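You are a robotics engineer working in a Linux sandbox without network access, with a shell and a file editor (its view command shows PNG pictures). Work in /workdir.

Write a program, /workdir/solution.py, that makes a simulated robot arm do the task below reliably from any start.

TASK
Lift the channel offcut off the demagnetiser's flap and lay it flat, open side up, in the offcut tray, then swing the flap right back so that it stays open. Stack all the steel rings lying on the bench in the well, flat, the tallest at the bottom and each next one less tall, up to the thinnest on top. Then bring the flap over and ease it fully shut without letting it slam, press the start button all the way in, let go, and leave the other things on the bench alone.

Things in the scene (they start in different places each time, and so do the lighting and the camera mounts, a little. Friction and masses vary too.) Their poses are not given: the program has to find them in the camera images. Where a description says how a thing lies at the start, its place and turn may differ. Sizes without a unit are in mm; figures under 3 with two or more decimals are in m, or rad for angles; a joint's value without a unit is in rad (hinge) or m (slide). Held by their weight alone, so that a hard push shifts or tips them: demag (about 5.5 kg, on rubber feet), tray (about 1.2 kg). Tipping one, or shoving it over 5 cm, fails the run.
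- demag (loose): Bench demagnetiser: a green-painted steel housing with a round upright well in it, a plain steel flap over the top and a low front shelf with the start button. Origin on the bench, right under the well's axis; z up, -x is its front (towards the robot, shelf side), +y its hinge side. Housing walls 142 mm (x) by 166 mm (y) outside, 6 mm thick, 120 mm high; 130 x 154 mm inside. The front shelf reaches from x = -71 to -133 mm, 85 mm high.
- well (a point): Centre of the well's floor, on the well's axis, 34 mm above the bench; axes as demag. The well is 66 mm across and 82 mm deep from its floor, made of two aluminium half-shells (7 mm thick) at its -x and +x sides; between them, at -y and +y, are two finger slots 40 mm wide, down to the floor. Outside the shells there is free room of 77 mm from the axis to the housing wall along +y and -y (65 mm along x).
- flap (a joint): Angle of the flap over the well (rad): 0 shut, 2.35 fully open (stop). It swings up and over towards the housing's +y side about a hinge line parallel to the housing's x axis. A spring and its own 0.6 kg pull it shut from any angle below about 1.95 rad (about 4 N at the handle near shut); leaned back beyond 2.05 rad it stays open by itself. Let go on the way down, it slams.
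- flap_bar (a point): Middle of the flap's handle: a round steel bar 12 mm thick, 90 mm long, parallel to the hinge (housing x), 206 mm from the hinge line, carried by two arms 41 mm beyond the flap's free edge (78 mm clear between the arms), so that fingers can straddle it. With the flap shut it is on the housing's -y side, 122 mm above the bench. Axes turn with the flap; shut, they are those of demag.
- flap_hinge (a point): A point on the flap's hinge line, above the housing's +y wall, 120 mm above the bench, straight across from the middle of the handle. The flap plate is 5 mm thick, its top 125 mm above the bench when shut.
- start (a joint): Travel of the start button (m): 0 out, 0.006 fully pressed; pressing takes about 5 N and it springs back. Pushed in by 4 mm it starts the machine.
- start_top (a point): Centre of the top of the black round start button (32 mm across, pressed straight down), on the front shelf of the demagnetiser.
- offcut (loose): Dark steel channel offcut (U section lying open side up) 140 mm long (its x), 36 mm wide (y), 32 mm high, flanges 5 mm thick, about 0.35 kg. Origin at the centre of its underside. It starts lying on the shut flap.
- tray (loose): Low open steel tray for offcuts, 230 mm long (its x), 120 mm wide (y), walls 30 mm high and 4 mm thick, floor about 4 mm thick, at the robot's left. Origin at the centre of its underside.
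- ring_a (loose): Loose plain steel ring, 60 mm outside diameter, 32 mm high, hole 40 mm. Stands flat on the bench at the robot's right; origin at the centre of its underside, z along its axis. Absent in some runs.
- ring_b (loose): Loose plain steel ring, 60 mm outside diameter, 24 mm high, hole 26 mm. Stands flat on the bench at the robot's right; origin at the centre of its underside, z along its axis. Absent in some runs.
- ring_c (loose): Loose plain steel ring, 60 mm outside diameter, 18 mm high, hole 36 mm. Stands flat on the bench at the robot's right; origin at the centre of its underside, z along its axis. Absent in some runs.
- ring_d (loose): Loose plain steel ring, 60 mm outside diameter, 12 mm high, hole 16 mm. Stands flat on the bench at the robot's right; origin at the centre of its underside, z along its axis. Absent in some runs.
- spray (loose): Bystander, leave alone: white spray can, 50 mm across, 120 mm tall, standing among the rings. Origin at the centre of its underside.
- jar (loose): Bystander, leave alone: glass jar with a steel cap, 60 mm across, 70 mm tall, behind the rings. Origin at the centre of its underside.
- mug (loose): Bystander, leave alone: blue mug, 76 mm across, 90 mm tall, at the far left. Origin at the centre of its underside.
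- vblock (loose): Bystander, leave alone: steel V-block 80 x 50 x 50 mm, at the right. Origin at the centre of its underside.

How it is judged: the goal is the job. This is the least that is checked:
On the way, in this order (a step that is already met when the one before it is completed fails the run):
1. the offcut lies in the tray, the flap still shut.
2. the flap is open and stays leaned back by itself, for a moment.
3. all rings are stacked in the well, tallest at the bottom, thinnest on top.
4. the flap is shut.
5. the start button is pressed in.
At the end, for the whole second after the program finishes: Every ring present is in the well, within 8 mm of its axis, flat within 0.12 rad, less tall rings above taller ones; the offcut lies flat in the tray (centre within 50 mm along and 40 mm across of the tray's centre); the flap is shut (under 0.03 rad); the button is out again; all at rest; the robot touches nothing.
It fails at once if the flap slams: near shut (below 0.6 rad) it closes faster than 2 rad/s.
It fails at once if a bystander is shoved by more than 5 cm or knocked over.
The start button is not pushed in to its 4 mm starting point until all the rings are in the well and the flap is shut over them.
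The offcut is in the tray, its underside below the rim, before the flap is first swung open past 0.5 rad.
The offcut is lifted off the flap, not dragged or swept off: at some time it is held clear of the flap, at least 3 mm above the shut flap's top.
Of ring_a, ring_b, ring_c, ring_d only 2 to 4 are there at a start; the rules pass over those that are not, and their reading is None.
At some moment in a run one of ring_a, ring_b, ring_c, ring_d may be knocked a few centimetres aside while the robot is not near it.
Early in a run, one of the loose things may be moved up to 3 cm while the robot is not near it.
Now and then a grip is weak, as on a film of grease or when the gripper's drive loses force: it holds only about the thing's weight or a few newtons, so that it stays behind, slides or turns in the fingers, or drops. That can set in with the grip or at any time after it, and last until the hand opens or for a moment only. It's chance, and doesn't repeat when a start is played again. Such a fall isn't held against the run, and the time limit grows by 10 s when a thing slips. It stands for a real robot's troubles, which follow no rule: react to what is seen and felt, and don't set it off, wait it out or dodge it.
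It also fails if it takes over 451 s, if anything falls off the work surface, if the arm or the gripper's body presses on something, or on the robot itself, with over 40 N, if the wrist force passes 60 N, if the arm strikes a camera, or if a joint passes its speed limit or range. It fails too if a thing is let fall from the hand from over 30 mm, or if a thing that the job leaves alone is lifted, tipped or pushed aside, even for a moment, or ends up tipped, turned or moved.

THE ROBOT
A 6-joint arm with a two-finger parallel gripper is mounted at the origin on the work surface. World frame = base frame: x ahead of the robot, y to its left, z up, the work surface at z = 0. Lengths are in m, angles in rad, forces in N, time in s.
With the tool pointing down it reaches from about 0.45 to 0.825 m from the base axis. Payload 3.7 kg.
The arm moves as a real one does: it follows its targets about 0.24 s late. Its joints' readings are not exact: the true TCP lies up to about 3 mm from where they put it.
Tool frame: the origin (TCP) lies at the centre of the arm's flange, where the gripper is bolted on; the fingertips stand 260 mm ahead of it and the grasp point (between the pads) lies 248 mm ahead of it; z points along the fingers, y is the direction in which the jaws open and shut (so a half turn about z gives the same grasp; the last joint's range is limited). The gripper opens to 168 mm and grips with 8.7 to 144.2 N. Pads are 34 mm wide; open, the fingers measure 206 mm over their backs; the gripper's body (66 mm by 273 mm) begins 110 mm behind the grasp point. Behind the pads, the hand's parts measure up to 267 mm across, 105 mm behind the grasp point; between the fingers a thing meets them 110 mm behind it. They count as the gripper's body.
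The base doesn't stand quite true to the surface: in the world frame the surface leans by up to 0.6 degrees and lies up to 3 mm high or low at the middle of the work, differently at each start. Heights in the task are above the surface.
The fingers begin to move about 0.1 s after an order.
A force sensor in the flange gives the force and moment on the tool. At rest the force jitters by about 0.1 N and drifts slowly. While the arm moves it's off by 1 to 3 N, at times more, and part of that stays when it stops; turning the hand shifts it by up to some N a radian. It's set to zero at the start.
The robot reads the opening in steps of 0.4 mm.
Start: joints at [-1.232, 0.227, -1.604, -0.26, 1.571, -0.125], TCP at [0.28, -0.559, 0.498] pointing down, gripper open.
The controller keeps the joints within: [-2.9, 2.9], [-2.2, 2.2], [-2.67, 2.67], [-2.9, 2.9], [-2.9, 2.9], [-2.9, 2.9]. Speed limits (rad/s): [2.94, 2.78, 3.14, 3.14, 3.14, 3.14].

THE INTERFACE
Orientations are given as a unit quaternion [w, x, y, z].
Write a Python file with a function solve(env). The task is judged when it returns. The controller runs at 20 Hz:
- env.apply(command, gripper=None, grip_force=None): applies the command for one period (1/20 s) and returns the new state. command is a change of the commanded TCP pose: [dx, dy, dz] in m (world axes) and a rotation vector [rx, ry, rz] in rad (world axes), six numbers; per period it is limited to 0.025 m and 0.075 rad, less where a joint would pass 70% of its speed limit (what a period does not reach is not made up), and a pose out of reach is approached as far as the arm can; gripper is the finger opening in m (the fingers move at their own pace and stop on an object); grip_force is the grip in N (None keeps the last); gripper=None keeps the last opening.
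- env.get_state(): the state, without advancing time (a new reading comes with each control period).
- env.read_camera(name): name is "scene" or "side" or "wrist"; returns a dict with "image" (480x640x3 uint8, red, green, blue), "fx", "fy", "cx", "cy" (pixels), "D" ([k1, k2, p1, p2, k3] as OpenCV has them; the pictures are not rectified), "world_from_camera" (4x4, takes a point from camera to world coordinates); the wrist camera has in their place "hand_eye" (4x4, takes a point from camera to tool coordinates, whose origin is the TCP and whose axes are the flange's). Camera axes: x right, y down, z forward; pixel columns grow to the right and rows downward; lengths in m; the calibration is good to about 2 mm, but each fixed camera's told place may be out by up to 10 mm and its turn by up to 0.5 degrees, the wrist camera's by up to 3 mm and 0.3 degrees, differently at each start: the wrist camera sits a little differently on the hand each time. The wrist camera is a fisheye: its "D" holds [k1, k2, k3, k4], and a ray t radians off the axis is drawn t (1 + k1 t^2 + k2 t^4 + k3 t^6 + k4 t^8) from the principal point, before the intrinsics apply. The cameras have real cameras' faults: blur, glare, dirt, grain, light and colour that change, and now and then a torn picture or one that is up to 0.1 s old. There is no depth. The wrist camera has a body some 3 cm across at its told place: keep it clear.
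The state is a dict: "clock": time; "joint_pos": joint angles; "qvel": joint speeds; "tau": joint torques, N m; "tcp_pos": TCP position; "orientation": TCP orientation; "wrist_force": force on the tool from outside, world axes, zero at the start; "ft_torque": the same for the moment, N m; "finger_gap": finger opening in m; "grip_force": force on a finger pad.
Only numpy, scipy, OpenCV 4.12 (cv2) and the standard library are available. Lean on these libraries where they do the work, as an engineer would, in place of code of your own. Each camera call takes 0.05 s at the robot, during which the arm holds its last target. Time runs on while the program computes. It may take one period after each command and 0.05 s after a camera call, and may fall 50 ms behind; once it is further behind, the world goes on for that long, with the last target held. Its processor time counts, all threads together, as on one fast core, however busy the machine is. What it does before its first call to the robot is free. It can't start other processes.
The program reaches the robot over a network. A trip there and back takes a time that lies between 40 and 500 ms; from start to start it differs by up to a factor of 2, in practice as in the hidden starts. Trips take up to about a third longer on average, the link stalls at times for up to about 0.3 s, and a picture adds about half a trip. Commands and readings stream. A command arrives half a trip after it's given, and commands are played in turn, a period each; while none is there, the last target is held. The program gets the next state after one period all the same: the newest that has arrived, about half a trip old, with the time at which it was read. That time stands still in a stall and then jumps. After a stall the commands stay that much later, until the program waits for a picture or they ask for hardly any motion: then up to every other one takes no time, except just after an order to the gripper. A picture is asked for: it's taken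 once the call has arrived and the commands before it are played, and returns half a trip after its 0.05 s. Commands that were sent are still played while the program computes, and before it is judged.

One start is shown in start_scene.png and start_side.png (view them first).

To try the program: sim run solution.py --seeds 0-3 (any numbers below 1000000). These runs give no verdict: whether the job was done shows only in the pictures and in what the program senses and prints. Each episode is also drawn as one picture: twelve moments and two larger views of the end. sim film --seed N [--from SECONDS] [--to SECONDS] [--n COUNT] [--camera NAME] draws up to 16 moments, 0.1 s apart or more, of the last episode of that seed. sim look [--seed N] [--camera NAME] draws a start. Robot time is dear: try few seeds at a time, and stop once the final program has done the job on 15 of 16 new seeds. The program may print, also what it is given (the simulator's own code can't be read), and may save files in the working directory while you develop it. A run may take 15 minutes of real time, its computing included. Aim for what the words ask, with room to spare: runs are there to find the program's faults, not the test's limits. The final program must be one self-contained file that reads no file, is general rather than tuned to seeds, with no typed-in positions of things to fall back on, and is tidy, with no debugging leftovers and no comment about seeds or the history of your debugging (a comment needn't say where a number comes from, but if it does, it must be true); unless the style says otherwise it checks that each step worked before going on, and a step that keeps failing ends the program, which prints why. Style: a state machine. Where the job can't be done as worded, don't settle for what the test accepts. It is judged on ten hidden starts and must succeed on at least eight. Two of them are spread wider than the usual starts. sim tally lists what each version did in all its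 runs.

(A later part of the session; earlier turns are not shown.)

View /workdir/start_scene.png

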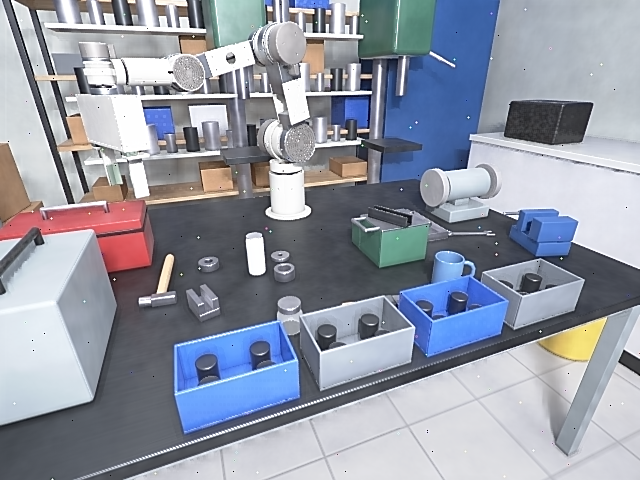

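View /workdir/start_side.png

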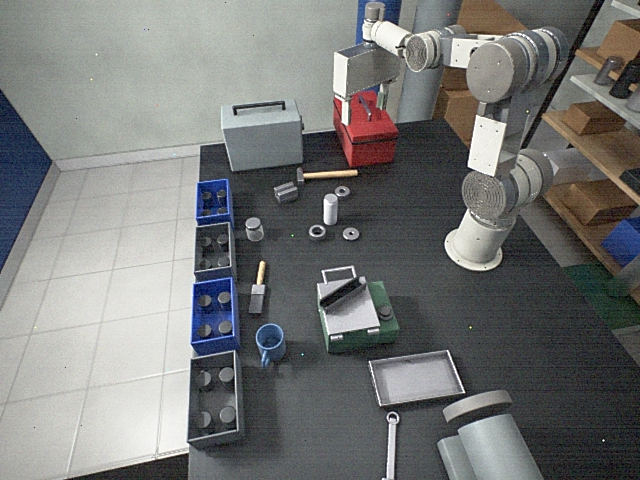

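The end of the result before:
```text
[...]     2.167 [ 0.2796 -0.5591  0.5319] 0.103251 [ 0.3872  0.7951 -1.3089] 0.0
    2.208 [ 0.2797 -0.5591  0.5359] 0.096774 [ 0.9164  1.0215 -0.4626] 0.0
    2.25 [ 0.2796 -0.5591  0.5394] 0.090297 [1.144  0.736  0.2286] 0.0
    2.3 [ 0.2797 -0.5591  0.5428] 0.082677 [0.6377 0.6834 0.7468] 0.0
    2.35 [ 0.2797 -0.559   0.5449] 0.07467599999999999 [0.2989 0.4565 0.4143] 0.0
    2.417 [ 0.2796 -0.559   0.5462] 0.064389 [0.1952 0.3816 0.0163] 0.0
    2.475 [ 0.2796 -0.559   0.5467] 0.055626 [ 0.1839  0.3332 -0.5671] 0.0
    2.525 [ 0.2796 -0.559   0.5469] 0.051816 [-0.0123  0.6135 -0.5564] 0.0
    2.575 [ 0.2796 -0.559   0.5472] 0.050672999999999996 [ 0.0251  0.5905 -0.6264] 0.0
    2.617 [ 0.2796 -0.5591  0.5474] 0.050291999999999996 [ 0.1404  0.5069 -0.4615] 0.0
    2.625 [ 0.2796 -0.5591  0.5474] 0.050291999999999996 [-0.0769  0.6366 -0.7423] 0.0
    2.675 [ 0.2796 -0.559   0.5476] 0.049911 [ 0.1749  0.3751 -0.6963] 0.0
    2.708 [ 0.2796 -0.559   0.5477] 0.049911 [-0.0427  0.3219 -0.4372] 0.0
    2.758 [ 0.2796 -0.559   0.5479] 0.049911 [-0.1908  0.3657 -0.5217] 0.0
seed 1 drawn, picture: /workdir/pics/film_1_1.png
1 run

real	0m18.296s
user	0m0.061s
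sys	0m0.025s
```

```bash
cd /workdir; cat > dev/p1.py <<'E'
import numpy as np, pickle, time, os
from scipy.spatial.transform import Rotation as Rot
def quat(s):
    w,x,y,z=s['orientation']; return Rot.from_quat([x,y,z,w])
def down(yaw): return Rot.from_euler('z',yaw)*Rot.from_euler('x',np.pi)
def solve(env):
    s=env.get_state(); P=s['tcp_pos'].copy(); R=quat(s); log=[]; shots=[]
    def move(p,r,v=0.25,w=0.9):
        nonlocal P,R
        p=np.array(p,float); d=p-P; rv=(r*R.inv()).as_rotvec()
        n=int(max(np.linalg.norm(d)/v,np.linalg.norm(rv)/w)*1.5*20)+3
        u=np.linspace(0,1,n+1); u=3*u**2-2*u**3
        for du in np.diff(u): log.append(env.apply(np.r_[d*du,rv*du]))
        P=p;R=r
        for i in range(14): log.append(env.apply(np.zeros(6)))
    def shot(n):
        c=env.read_camera(n); c['name']=n; c['state']=env.apply(np.zeros(6)); shots.append(c)
    shot('scene');shot('side')
    for p,yaw in [((0.50,-0.3,0.50),0),((0.55,-0.3,0.42),0),((0.55,-0.15,0.42),0),((0.55,0.1,0.52),0),((0.50,0.12,0.46),0),((0.45,0.33,0.48),0),((0.55,0.1,0.50),1.57),((0.55,-0.1,0.50),1.57)]:
        move(p,down(yaw)); shot('wrist')
        print(p,yaw,log[-1]['tcp_pos'],log[-1]['joint_pos'],log[-1]['wrist_force'])
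    pickle.dump((shots,log),open('data/p1_%d.pkl'%len(os.listdir('data')),'wb'))
E
time sim run dev/p1.py --seeds 1-2; ls data
```

```text
seed 1: ran (24.28 s)
  peaks (forces smoothed over 0.04 s; joint_speed as a share of its limit): {'wrist_N': 1.9, 'joint_speed': 0.35}
  printed:
    (0.5, -0.3, 0.5) 0 [ 0.49926022 -0.30109773  0.50061461] [-0.67693017  0.10209477 -1.74422933 -0.27677043  1.57140653 -0.67371282] [ 2.73101746  7.17179562 -0.57428518]
    (0.55, -0.3, 0.42) 0 [ 0.54907183 -0.30010627  0.42239993] [-0.62525326  0.3121548  -1.74580321 -0.48874761  1.57159186 -0.62545127] [2.19658392 6.95273853 0.23323902]
    (0.55, -0.15, 0.42) 0 [ 0.55006066 -0.15180335  0.42032733] [-0.40641362  0.16455863 -1.94109322 -0.53569247  1.57099351 -0.40570776] [3.25026425 6.52826364 0.60126403]
    (0.55, 0.1, 0.52) 0 [0.55011372 0.0985637  0.51998907] [ 0.03727116  0.01571716 -1.7743179  -0.22004024  1.57073323  0.03818252] [ 3.08648204  6.7794319  -0.02883379]
    (0.5, 0.12, 0.46) 0 [0.50115988 0.11951642 0.46158026] [ 0.08216656 -0.06027324 -2.03740667 -0.40740457  1.57043991  0.08228251] [2.99611196 7.16531261 0.30800306]
    (0.45, 0.33, 0.48) 0 [0.4505366  0.32828558 0.48062929] [ 0.48938035  0.04528961 -1.87008109 -0.34594745  1.57014217  0.49029093] [3.02311363 6.37686612 0.16402736]
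    (0.55, 0.1, 0.5) 1.57 [0.54975605 0.10039121 0.50051979] [ 0.04049834  0.0303615  -1.82059014 -0.28038419  1.5717455  -1.52756342] [-5.11387456 12.66276886 -0.23165443]
    (0.55, -0.1, 0.5) 1.57 [ 0.55008966 -0.0984165   0.5006111 ] [-0.31721884  0.03019098 -1.82025058 -0.2795694   1.57230608 -1.8881956 ] [-5.29550347 13.07963628 -0.3034427 ]
seed 2: ran (24.37 s)
  peaks (forces smoothed over 0.04 s; joint_speed as a share of its limit): {'wrist_N': 1.83, 'joint_speed': 0.35}
  printed:
    (0.5, -0.3, 0.5) 0 [ 0.49911384 -0.30097806  0.50057687] [-0.6769217   0.10157047 -1.74481725 -0.27667932  1.57134477 -0.67340696] [-0.83798192  2.31603621  0.2963985 ]
    (0.55, -0.3, 0.42) 0 [ 0.54893772 -0.29991754  0.42224021] [-0.62513049  0.31171574 -1.74650362 -0.48844615  1.57156085 -0.6253367 ] [-0.06042552  2.24005137  0.65089227]
    (0.55, -0.15, 0.42) 0 [ 0.54993466 -0.15152729  0.42021661] [-0.40604667  0.16413191 -1.94176011 -0.53564258  1.57092646 -0.40499696] [-0.24131593  2.13068902  0.61995474]
    (0.55, 0.1, 0.52) 0 [0.54998766 0.09767767 0.51941532] [ 0.03566499  0.01525466 -1.77663639 -0.22195629  1.5708787   0.03561106] [-0.21329882  1.91708294  0.24894399]
    (0.5, 0.12, 0.46) 0 [0.50115938 0.11972304 0.46178505] [ 0.08256373 -0.06040748 -2.03679504 -0.40659044  1.57050872  0.08248143] [0.21560374 1.89066585 0.32707943]
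    (0.45, 0.33, 0.48) 0 [0.45042067 0.32848794 0.4806123 ] [ 0.48979572  0.04537913 -1.87001889 -0.34594327  1.57021363  0.49074902] [-0.23531782  2.43594332  0.07855572]
    (0.55, 0.1, 0.5) 1.57 [0.54931454 0.10094495 0.50045879] [ 0.04158846  0.02942565 -1.82175718 -0.28062421  1.57115345 -1.52034805] [-4.17757867  3.4541497  -0.3614298 ]
    (0.55, -0.1, 0.5) 1.57 [ 0.54998386 -0.09810398  0.50053845] [-0.3167272   0.02977466 -1.82081046 -0.2795745   1.57215589 -1.887416  ] [-3.53535502  3.62718926  0.15253326]
seed 1 drawn, picture: /workdir/pics/film_3_1.png
seed 2 drawn, picture: /workdir/pics/film_3_2.png
2 run
p1_0.pkl
p1_1.pkl

real	0m41.420s
user	0m0.055s
sys	0m0.011s
```

```bash
cd /workdir; cat > dev/show.py <<'E'
import sys,pickle,cv2,numpy as np
shots=pickle.load(open(sys.argv[1],'rb'))[0]
ims=[s['image'][:,:,::-1] for s in shots if s['name']=='wrist']
g=float(sys.argv[2]) if len(sys.argv)>2 else 1
ims=[(255*(i[:330]/255.)**g).astype(np.uint8) for i in ims]
while len(ims)%3: ims.append(ims[0]*0)
cv2.imwrite('pics/m.png',np.vstack([np.hstack(ims[i:i+3]) for i in range(0,len(ims),3)]))
E
python3 dev/show.py data/p1_0.pkl 0.6; cp pics/m.png pics/m0.png;python3 dev/show.py data/p1_1.pkl 0.6
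```

View /workdir/pics/m0.png

View /workdir/pics/m.png

View /workdir/pics/film_3_1.png

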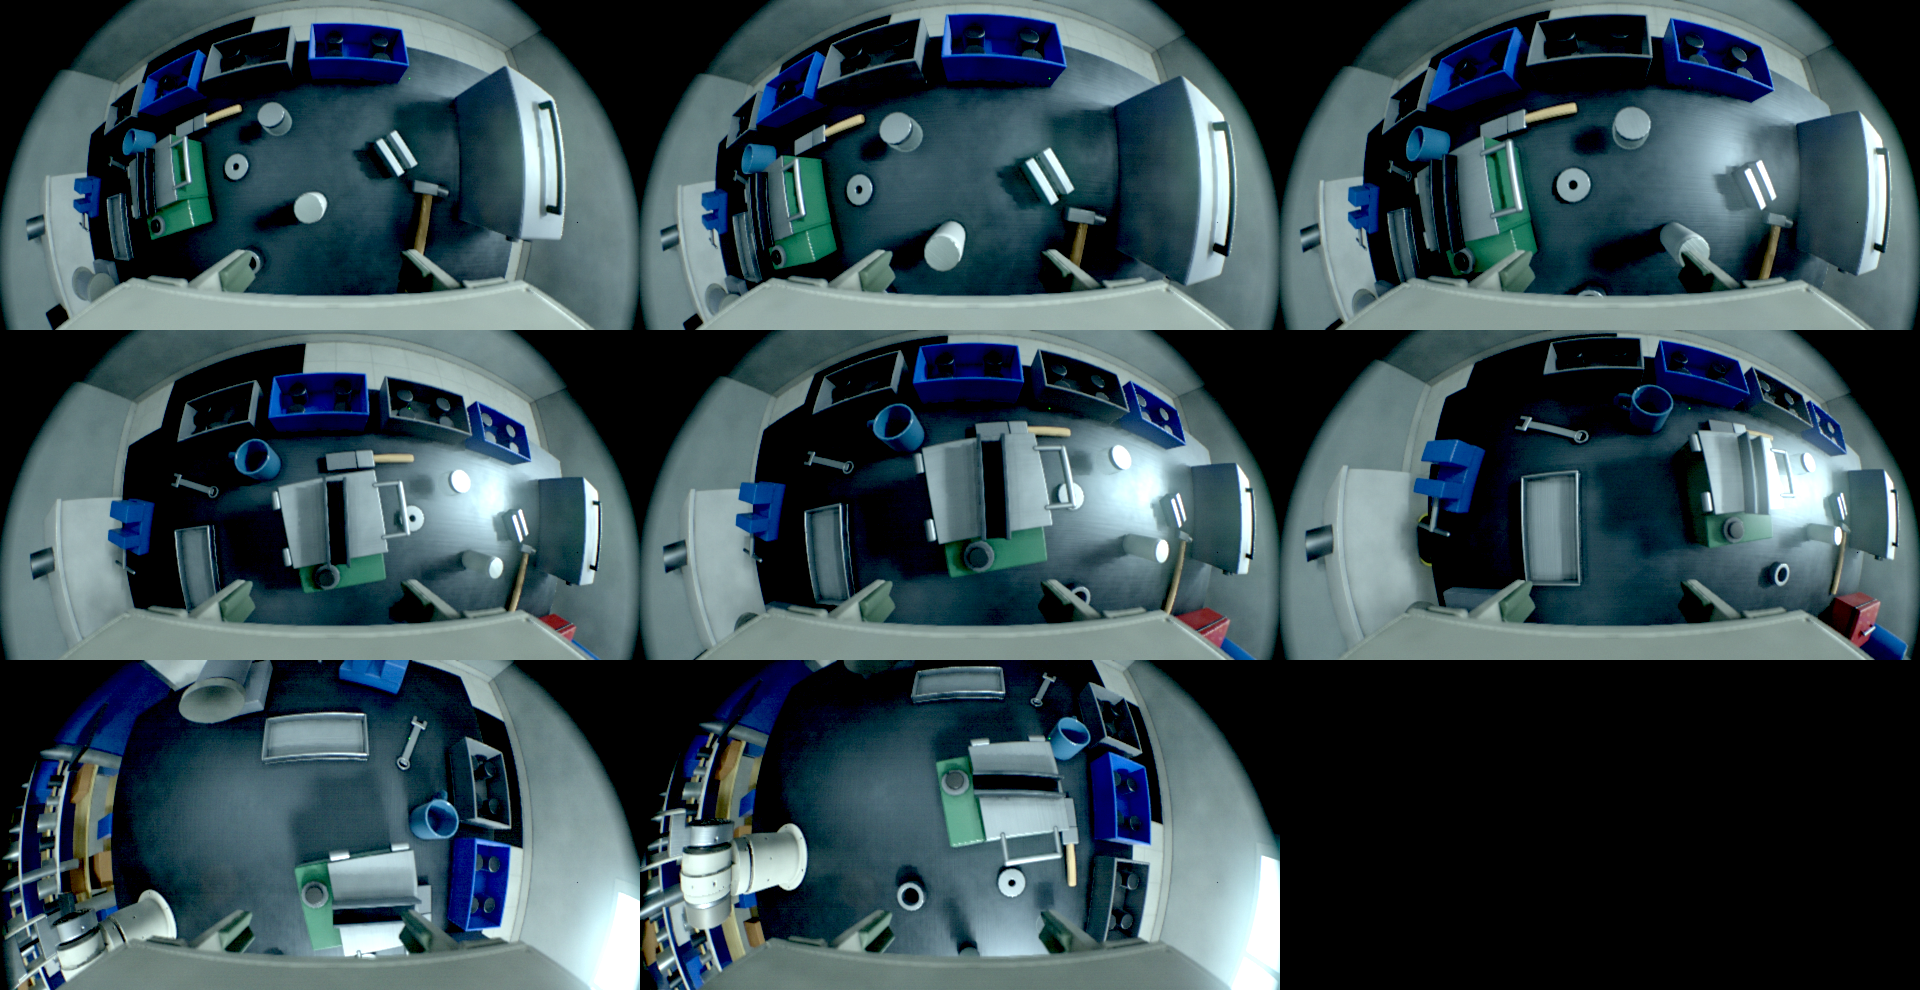

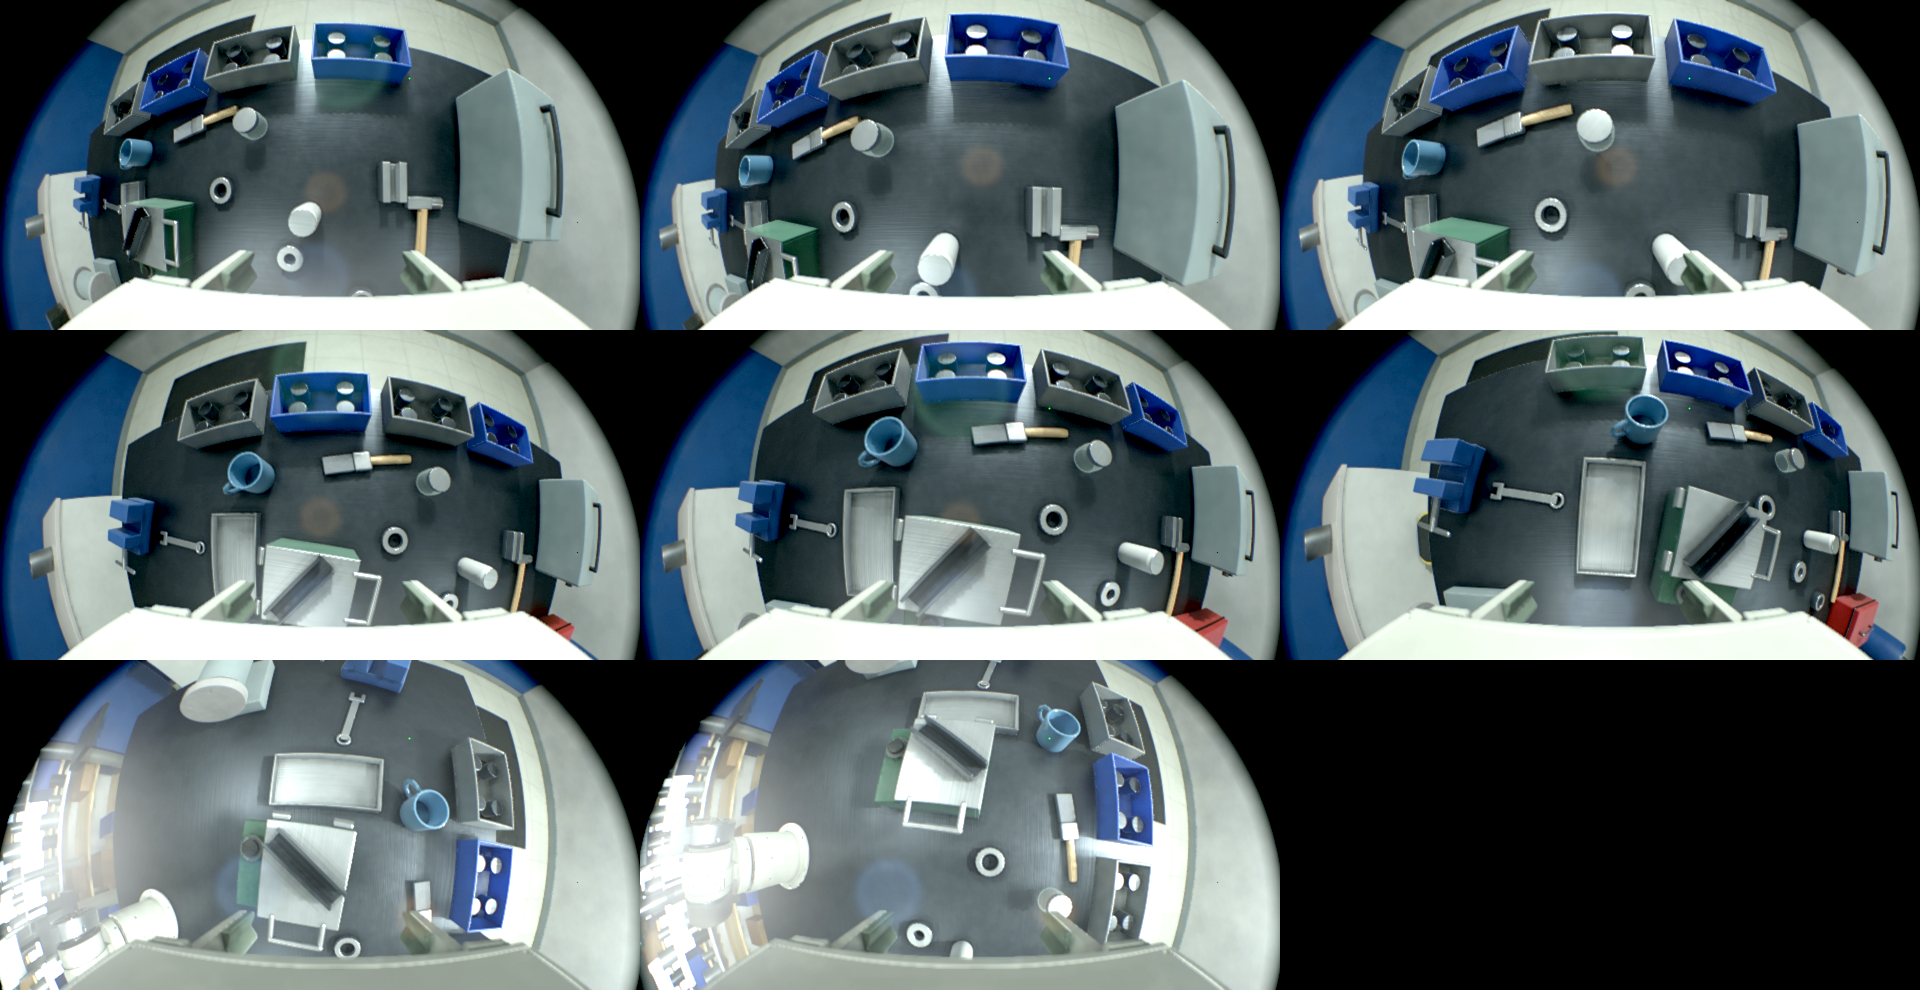

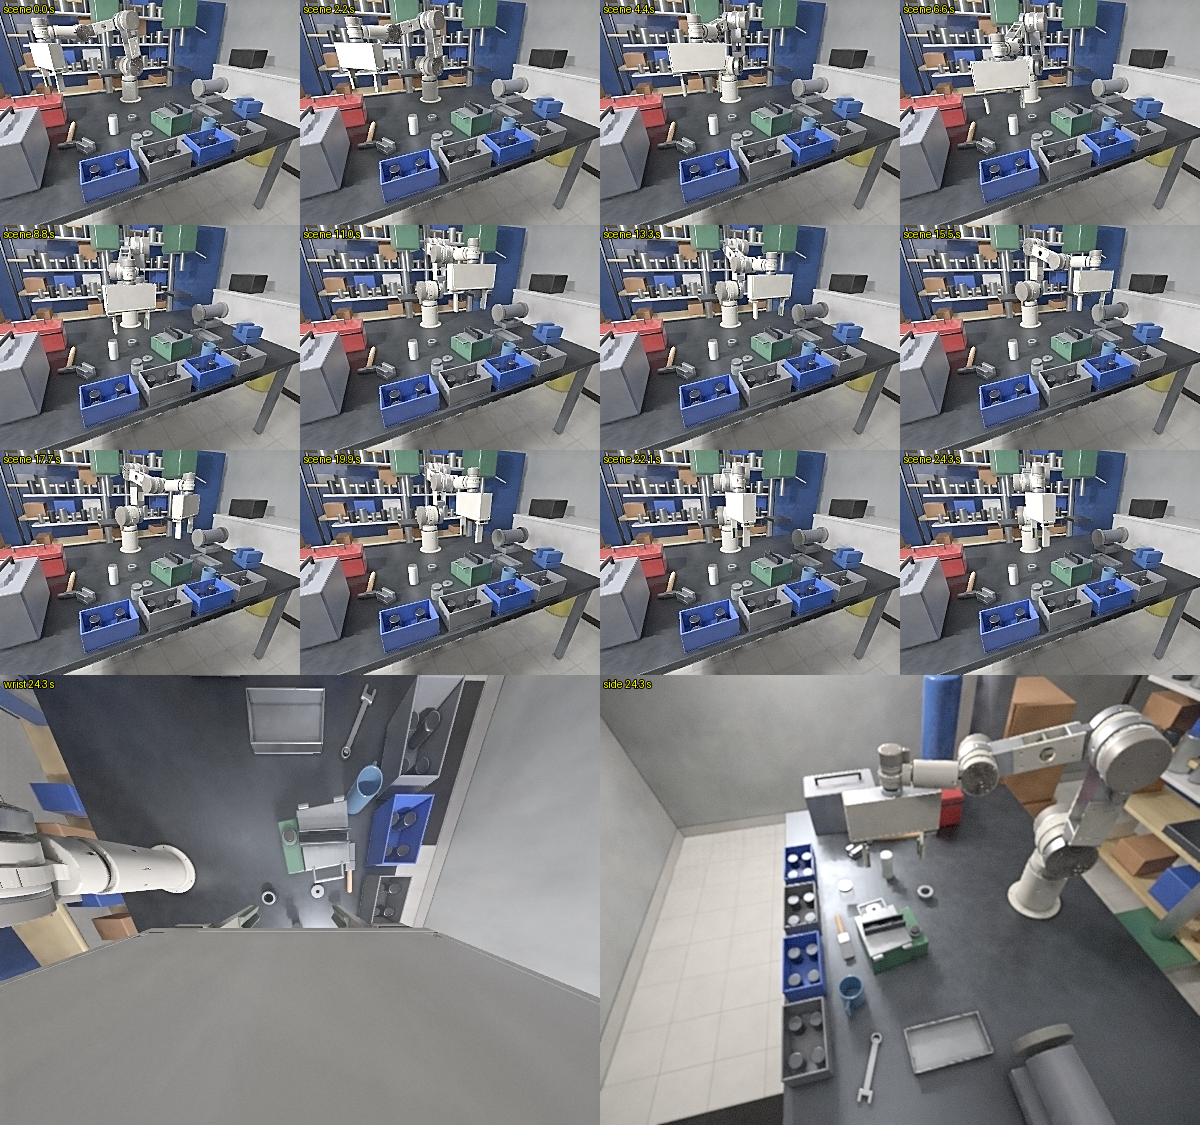

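```bash
cd /workdir; cat > dev/lib0.py <<'E'
import numpy as np, cv2, pickle
from scipy.spatial.transform import Rotation as Rot
def quat(s):
    w,x,y,z=s['orientation']; return Rot.from_quat([x,y,z,w])
def T_of(c):
    if 'hand_eye' in c:
        T=np.eye(4);T[:3,:3]=quat(c['state']).as_matrix();T[:3,3]=c['state']['tcp_pos']; return T@c['hand_eye']
    return c['world_from_camera']
def proj(c,P):
    T=T_of(c); q=(P-T[:3,3])@T[:3,:3]
    if 'hand_eye' in c:
        r=np.hypot(q[...,0],q[...,1])+1e-12; t=np.arctan2(r,q[...,2]); k=c['D']; t2=t*t
        s=t*(1+t2*(k[0]+t2*(k[1]+t2*(k[2]+t2*k[3]))))/r
    else: s=1/q[...,2]
    return np.stack([c['fx']*q[...,0]*s+c['cx'],c['fy']*q[...,1]*s+c['cy']],-1)
def ortho(c,z,cen,half,res,yaw=0):
    nx,ny=int(half[0]/res),int(half[1]/res)
    a,b=np.meshgrid(-np.arange(-nx,nx+1)*res,-np.arange(-ny,ny+1)*res,indexing='ij')
    P=np.stack([cen[0]+a*np.cos(yaw)-b*np.sin(yaw),cen[1]+a*np.sin(yaw)+b*np.cos(yaw),a*0+z],-1)
    uv=proj(c,P).astype(np.float32)
    return cv2.remap(c['image'][:,:,::-1].copy(),uv[...,0],uv[...,1],cv2.INTER_CUBIC)
def gam(i,g=0.6): return (255*(i/255.)**g).astype(np.uint8)
E
cat > dev/a.py <<'E'
from lib0 import *
from scipy.optimize import least_squares
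sh,log=pickle.load(open('data/p1_0.pkl','rb'))
sh2,_=pickle.load(open('data/p1_1.pkl','rb'))
o=[ortho(sh[5],.125,(.67,.08),(.16,.16),.0005),ortho(sh[6],.125,(.67,.08),(.16,.16),.0005),ortho(sh[9],.125,(.67,.08),(.16,.16),.0005)]
o2=[ortho(sh2[6],.125,(.52,.12),(.16,.16),.0005),ortho(sh2[8],.125,(.52,.12),(.16,.16),.0005),ortho(sh2[9],.125,(.52,.12),(.16,.16),.0005)]
cv2.imwrite('pics/m.png',gam(np.vstack([np.hstack(o),np.hstack(o2)])))
Q=np.array([s['joint_pos'] for s in log]);P=np.array([s['tcp_pos'] for s in log])
def f(p):
    d1,a2,a3,d4,d5,d6=p
    a=Q[:,1];b=a-Q[:,2];c=b+Q[:,3]
    r=a2*np.sin(a)+a3*np.sin(b)+d5*np.sin(c); z=d1+a2*np.cos(a)+a3*np.cos(b)+d5*np.cos(c)
    r=r+d6*np.sin(Q[:,4])*np.cos(c); z=z-d6*np.sin(Q[:,4])*np.sin(c); l=d4+d6*np.cos(Q[:,4])
    return (np.c_[r*np.cos(Q[:,0])-l*np.sin(Q[:,0]),r*np.sin(Q[:,0])+l*np.cos(Q[:,0]),z]-P).ravel()
r=least_squares(f,[.2,.4,.35,.08,.1,.1]);print(r.x,np.abs(r.fun).max())
E
python3 dev/a.py
```

View /workdir/pics/m.png

```text
[0.28698986 0.3345187  0.32573036 0.07801128 0.23019588 0.03082247] 0.00014308920232208866
```

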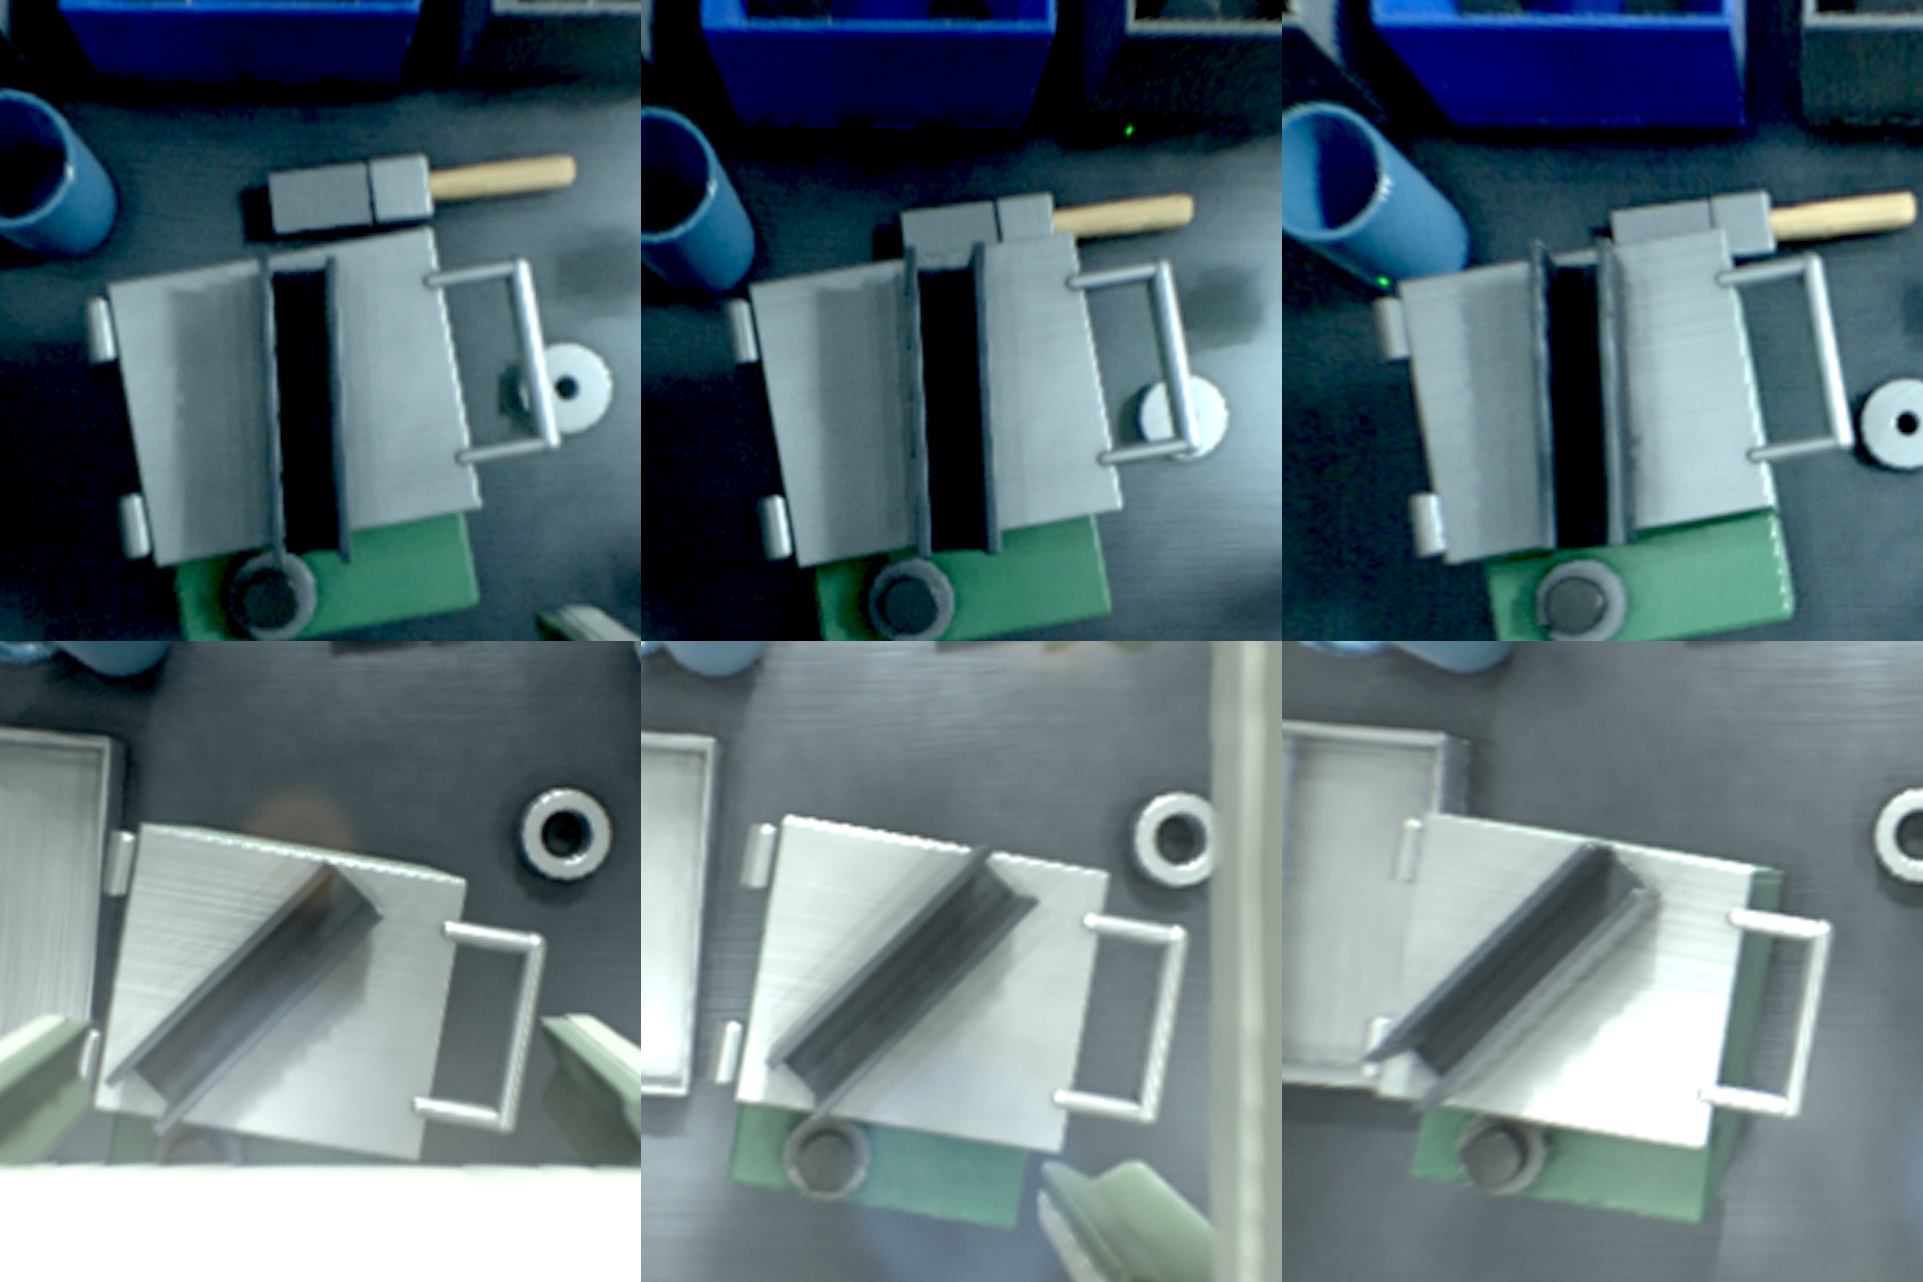

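```bash
cd /workdir; cat > dev/p2.py <<'E'
import numpy as np, pickle, time, os
from scipy.spatial.transform import Rotation as Rot
np.set_printoptions(precision=4,suppress=True,linewidth=200)
def quat(s):
    w,x,y,z=s['orientation']; return Rot.from_quat([x,y,z,w])
def down(yaw): return Rot.from_euler('z',yaw)*Rot.from_euler('x',np.pi)
def solve(env):
    s=env.get_state(); P=s['tcp_pos'].copy(); R=quat(s); log=[]; shots=[]
    def hold(n,g=None):
        for i in range(n): log.append(env.apply(np.zeros(6),gripper=g))
    def move(p,r,v=0.25,w=0.9,n0=18):
        nonlocal P,R
        p=np.array(p,float); d=p-P; rv=(r*R.inv()).as_rotvec()
        n=int(max(np.linalg.norm(d)/v,np.linalg.norm(rv)/w)*1.5*20)+3
        u=np.linspace(0,1,n+1); u=3*u**2-2*u**3
        for du in np.diff(u): log.append(env.apply(np.r_[d*du,rv*du]))
        P=p;R=r
        hold(n0)
    def shot(n):
        c=env.read_camera(n); c['name']=n; c['state']=env.apply(np.zeros(6)); shots.append(c)
    move((0.45,-0.3,0.52),down(0));shot('wrist')
    hold(20,0.06);move((0.47,0.0,0.52),down(0));shot('wrist')
    hold(20,0.0);move((0.47,0.2,0.52),down(0));shot('wrist')
    move((0.47,0.2,0.27),down(0));shot('wrist');shot('side');shot('scene')
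    f0=np.mean([s['wrist_force'] for s in log[-6:]],0)
    for i in range(30):
        move(P-[0,0,0.001 if i<3 else .0005],R,n0=14)
        f=np.mean([s['wrist_force'] for s in log[-3:]],0)-f0
        print(P[2].round(4),log[-1]['tcp_pos'],f)
        if f[2]>22: break
    for i in range(4):
        hold(10); print(log[-1]['tcp_pos'],log[-1]['wrist_force']-f0)
    move(P+[0,0,.02],R)
    pickle.dump((shots,log),open('data/p2.pkl','wb'))
E
sim run dev/p2.py --seeds 1
cat > dev/a.py <<'E'
from lib0 import *
sh,log=pickle.load(open('data/p2.pkl','rb'))
o=[cv2.resize(s['image'][220:310,170:490,::-1],None,fx=4,fy=4,interpolation=cv2.INTER_CUBIC) for s in sh[:3]]
cv2.imwrite('pics/m.png',gam(np.vstack(o)))
cv2.imwrite('pics/m0.png',np.hstack([cv2.resize(sh[4]['image'][150:400,230:480,::-1],None,fx=3,fy=3,interpolation=cv2.INTER_CUBIC),gam(ortho(sh[0],0,(.6,-.3),(.375,.45),.001))[:750]]))
E
python3 dev/a.py
```

View /workdir/pics/m.png

View /workdir/pics/m0.png

```text
seed 1: ran (35.68 s)
  peaks (forces smoothed over 0.04 s; joint_speed as a share of its limit): {'wrist_N': 48.47, 'joint_speed': 0.26}
  printed:
    0.269 [0.47   0.1999 0.2695] [-0.2197  0.0072  0.2408]
    0.268 [0.47   0.1999 0.2685] [-0.3558  0.0368  0.4079]
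    0.267 [0.47   0.1999 0.2675] [-0.1833  0.1455  0.4803]
    0.2665 [0.47   0.1999 0.267 ] [-0.0136 -0.3386  0.4515]
    0.266 [0.47   0.1999 0.2665] [-0.2442 -0.5818  0.2179]
    0.2655 [0.47   0.1999 0.266 ] [-0.0851 -0.7567  0.2499]
    0.265 [0.4701 0.1999 0.2655] [-0.1107 -0.4058  0.5984]
    0.2645 [0.4701 0.1999 0.2651] [ 0.0105 -0.5271  0.5939]
    0.264 [0.47   0.1999 0.2645] [-0.0566 -0.191   0.7032]
    0.2635 [0.47   0.1999 0.264 ] [-0.0529 -0.1664  0.5123]
    0.263 [0.47   0.1999 0.2635] [-0.0659 -0.0027  0.6248]
    0.2625 [0.4701 0.1999 0.2631] [0.2192 0.0106 0.5009]
    0.262 [0.4701 0.1999 0.2626] [ 0.1711 -0.2588  0.3837]
    0.2615 [0.47   0.1999 0.262 ] [ 0.0865 -0.2706  0.1581]
    0.261 [0.47   0.1999 0.2615] [ 0.3715 -0.3403  0.1722]
    0.2605 [0.47   0.1999 0.261 ] [ 0.5398 -0.0005  0.0966]
    0.26 [0.47   0.1999 0.2608] [-8.6757 -3.1407 13.0071]
    0.2595 [0.4699 0.1999 0.2607] [-25.2441  -8.5409  38.1207]
    [0.4699 0.1999 0.2608] [-25.9004  -9.5438  39.601 ]
    [0.4699 0.1999 0.2608] [-26.0291  -9.3547  39.5487]
    [0.4699 0.1999 0.2607] [-26.2309  -9.4599  39.5753]
    [0.4699 0.1999 0.2607] [-26.3527  -9.5345  39.7211]
seed 1 drawn, picture: /workdir/pics/film_4_1.png
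1 run
```

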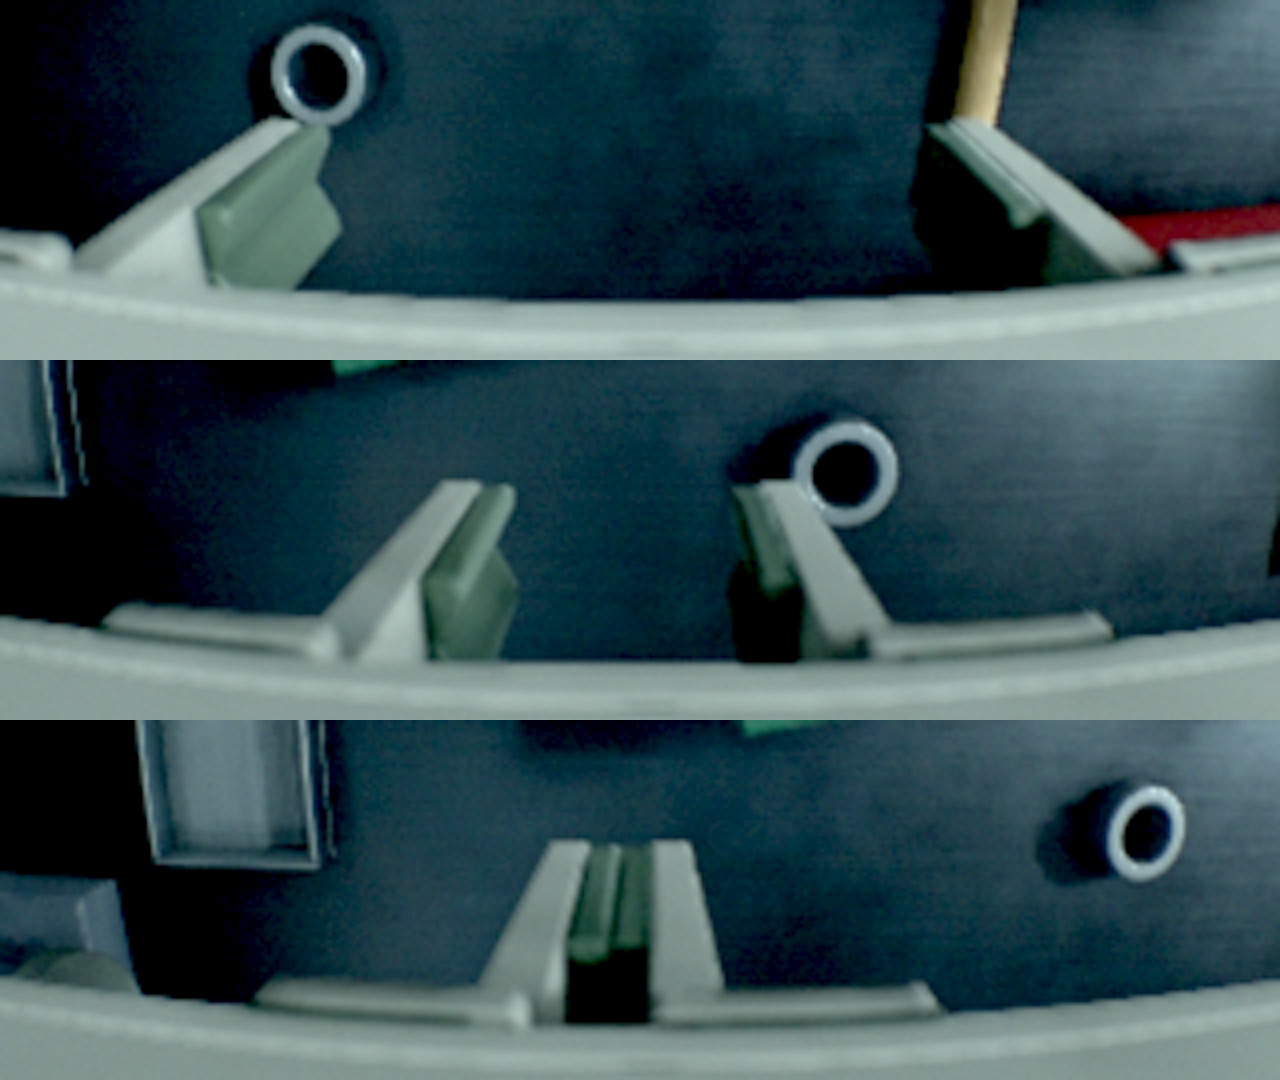

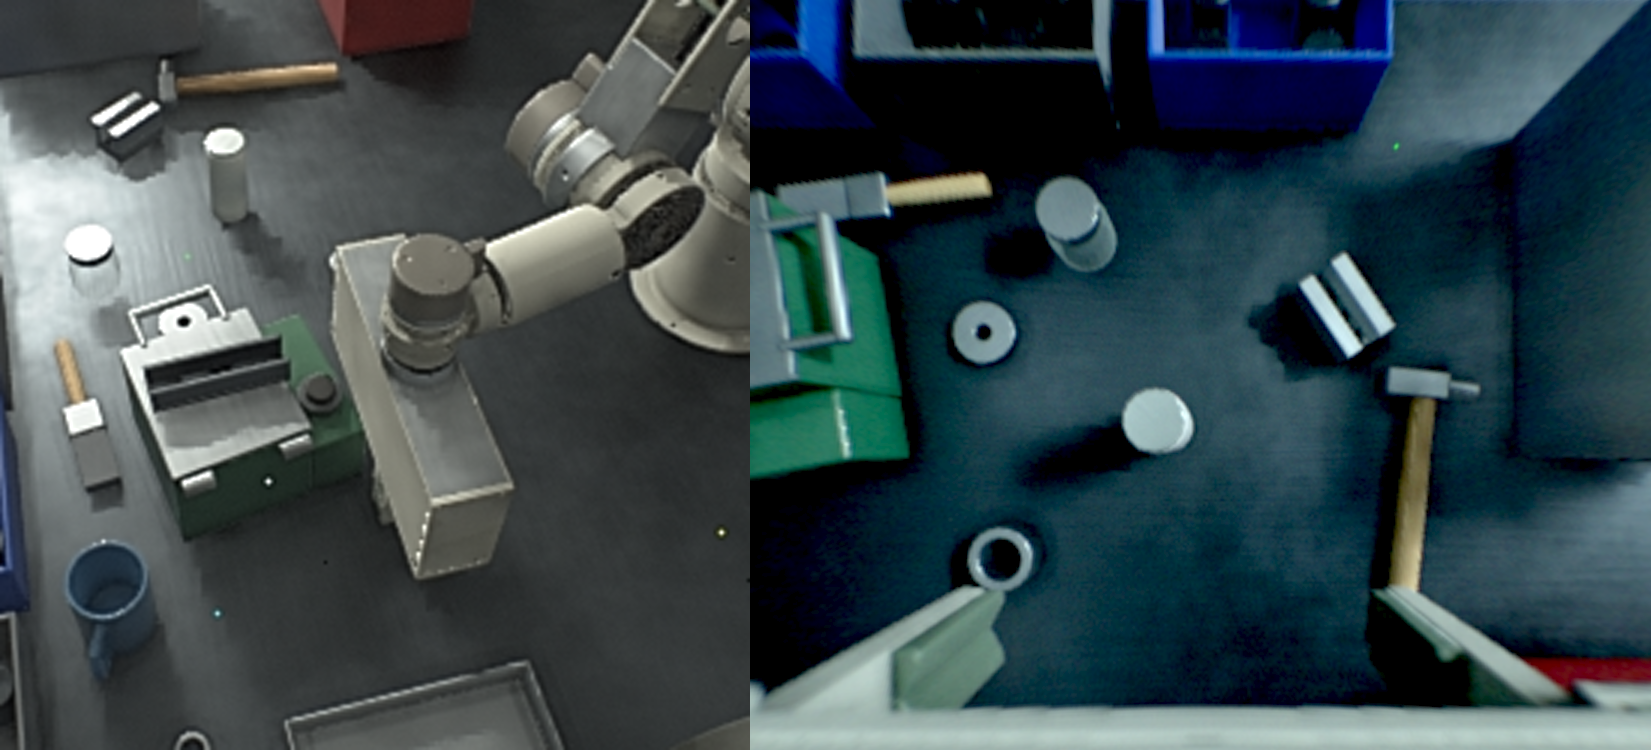

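```bash
cd /workdir; cat > dev/a.py <<'E'
from lib0 import *
out=[]
for f,i in (('p2',0),('p2',2),('p1_1',4)):
    c=dict(pickle.load(open(f'data/{f}.pkl','rb'))[0][i]); g=c['state']['finger_gap']/2
    print(c['hand_eye'][:3,3],c['fx'],c['fy'],c['cx'],c['cy'],c['D'])
    c['state']={'orientation':[1,0,0,0],'tcp_pos':np.zeros(3)}
    S=3
    im=gam(cv2.resize(c['image'][:,:,::-1],None,fx=S,fy=S,interpolation=cv2.INTER_CUBIC))
    def line(a,b):
        for u in proj(c,np.linspace(a,b,25)): cv2.circle(im,tuple(np.round((u+.5)*S-.5).astype(int)),1,(0,0,255),-1)
    line((.033,-.1365,.138),(.033,.1365,.138))
    for s in(-1,1):
        line((.033,s*.1365,.138),(.033,s*.1365,.02))
        line((.017,s*(g+.019),.26),(.017,s*(g+.019),.15))
        line((.017,s*(g+.019),.26),(.017,s*g,.26))
    out.append(im[720:1200])
cv2.imwrite('pics/m.png',np.vstack(out))
E
python3 dev/a.py
```

View /workdir/pics/m.png

```text
[0.08238189 0.00882192 0.04049093] 213.9 214.26 334.35 239.85 [-0.01837 -0.00676  0.00144 -0.0001 ]
[0.08238189 0.00882192 0.04049093] 213.9 214.26 334.35 239.85 [-0.01837 -0.00676  0.00144 -0.0001 ]
[0.08238264 0.00881908 0.04049272] 213.9 214.26 334.35 239.85 [-0.01837 -0.00676  0.00144 -0.0001 ]
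```

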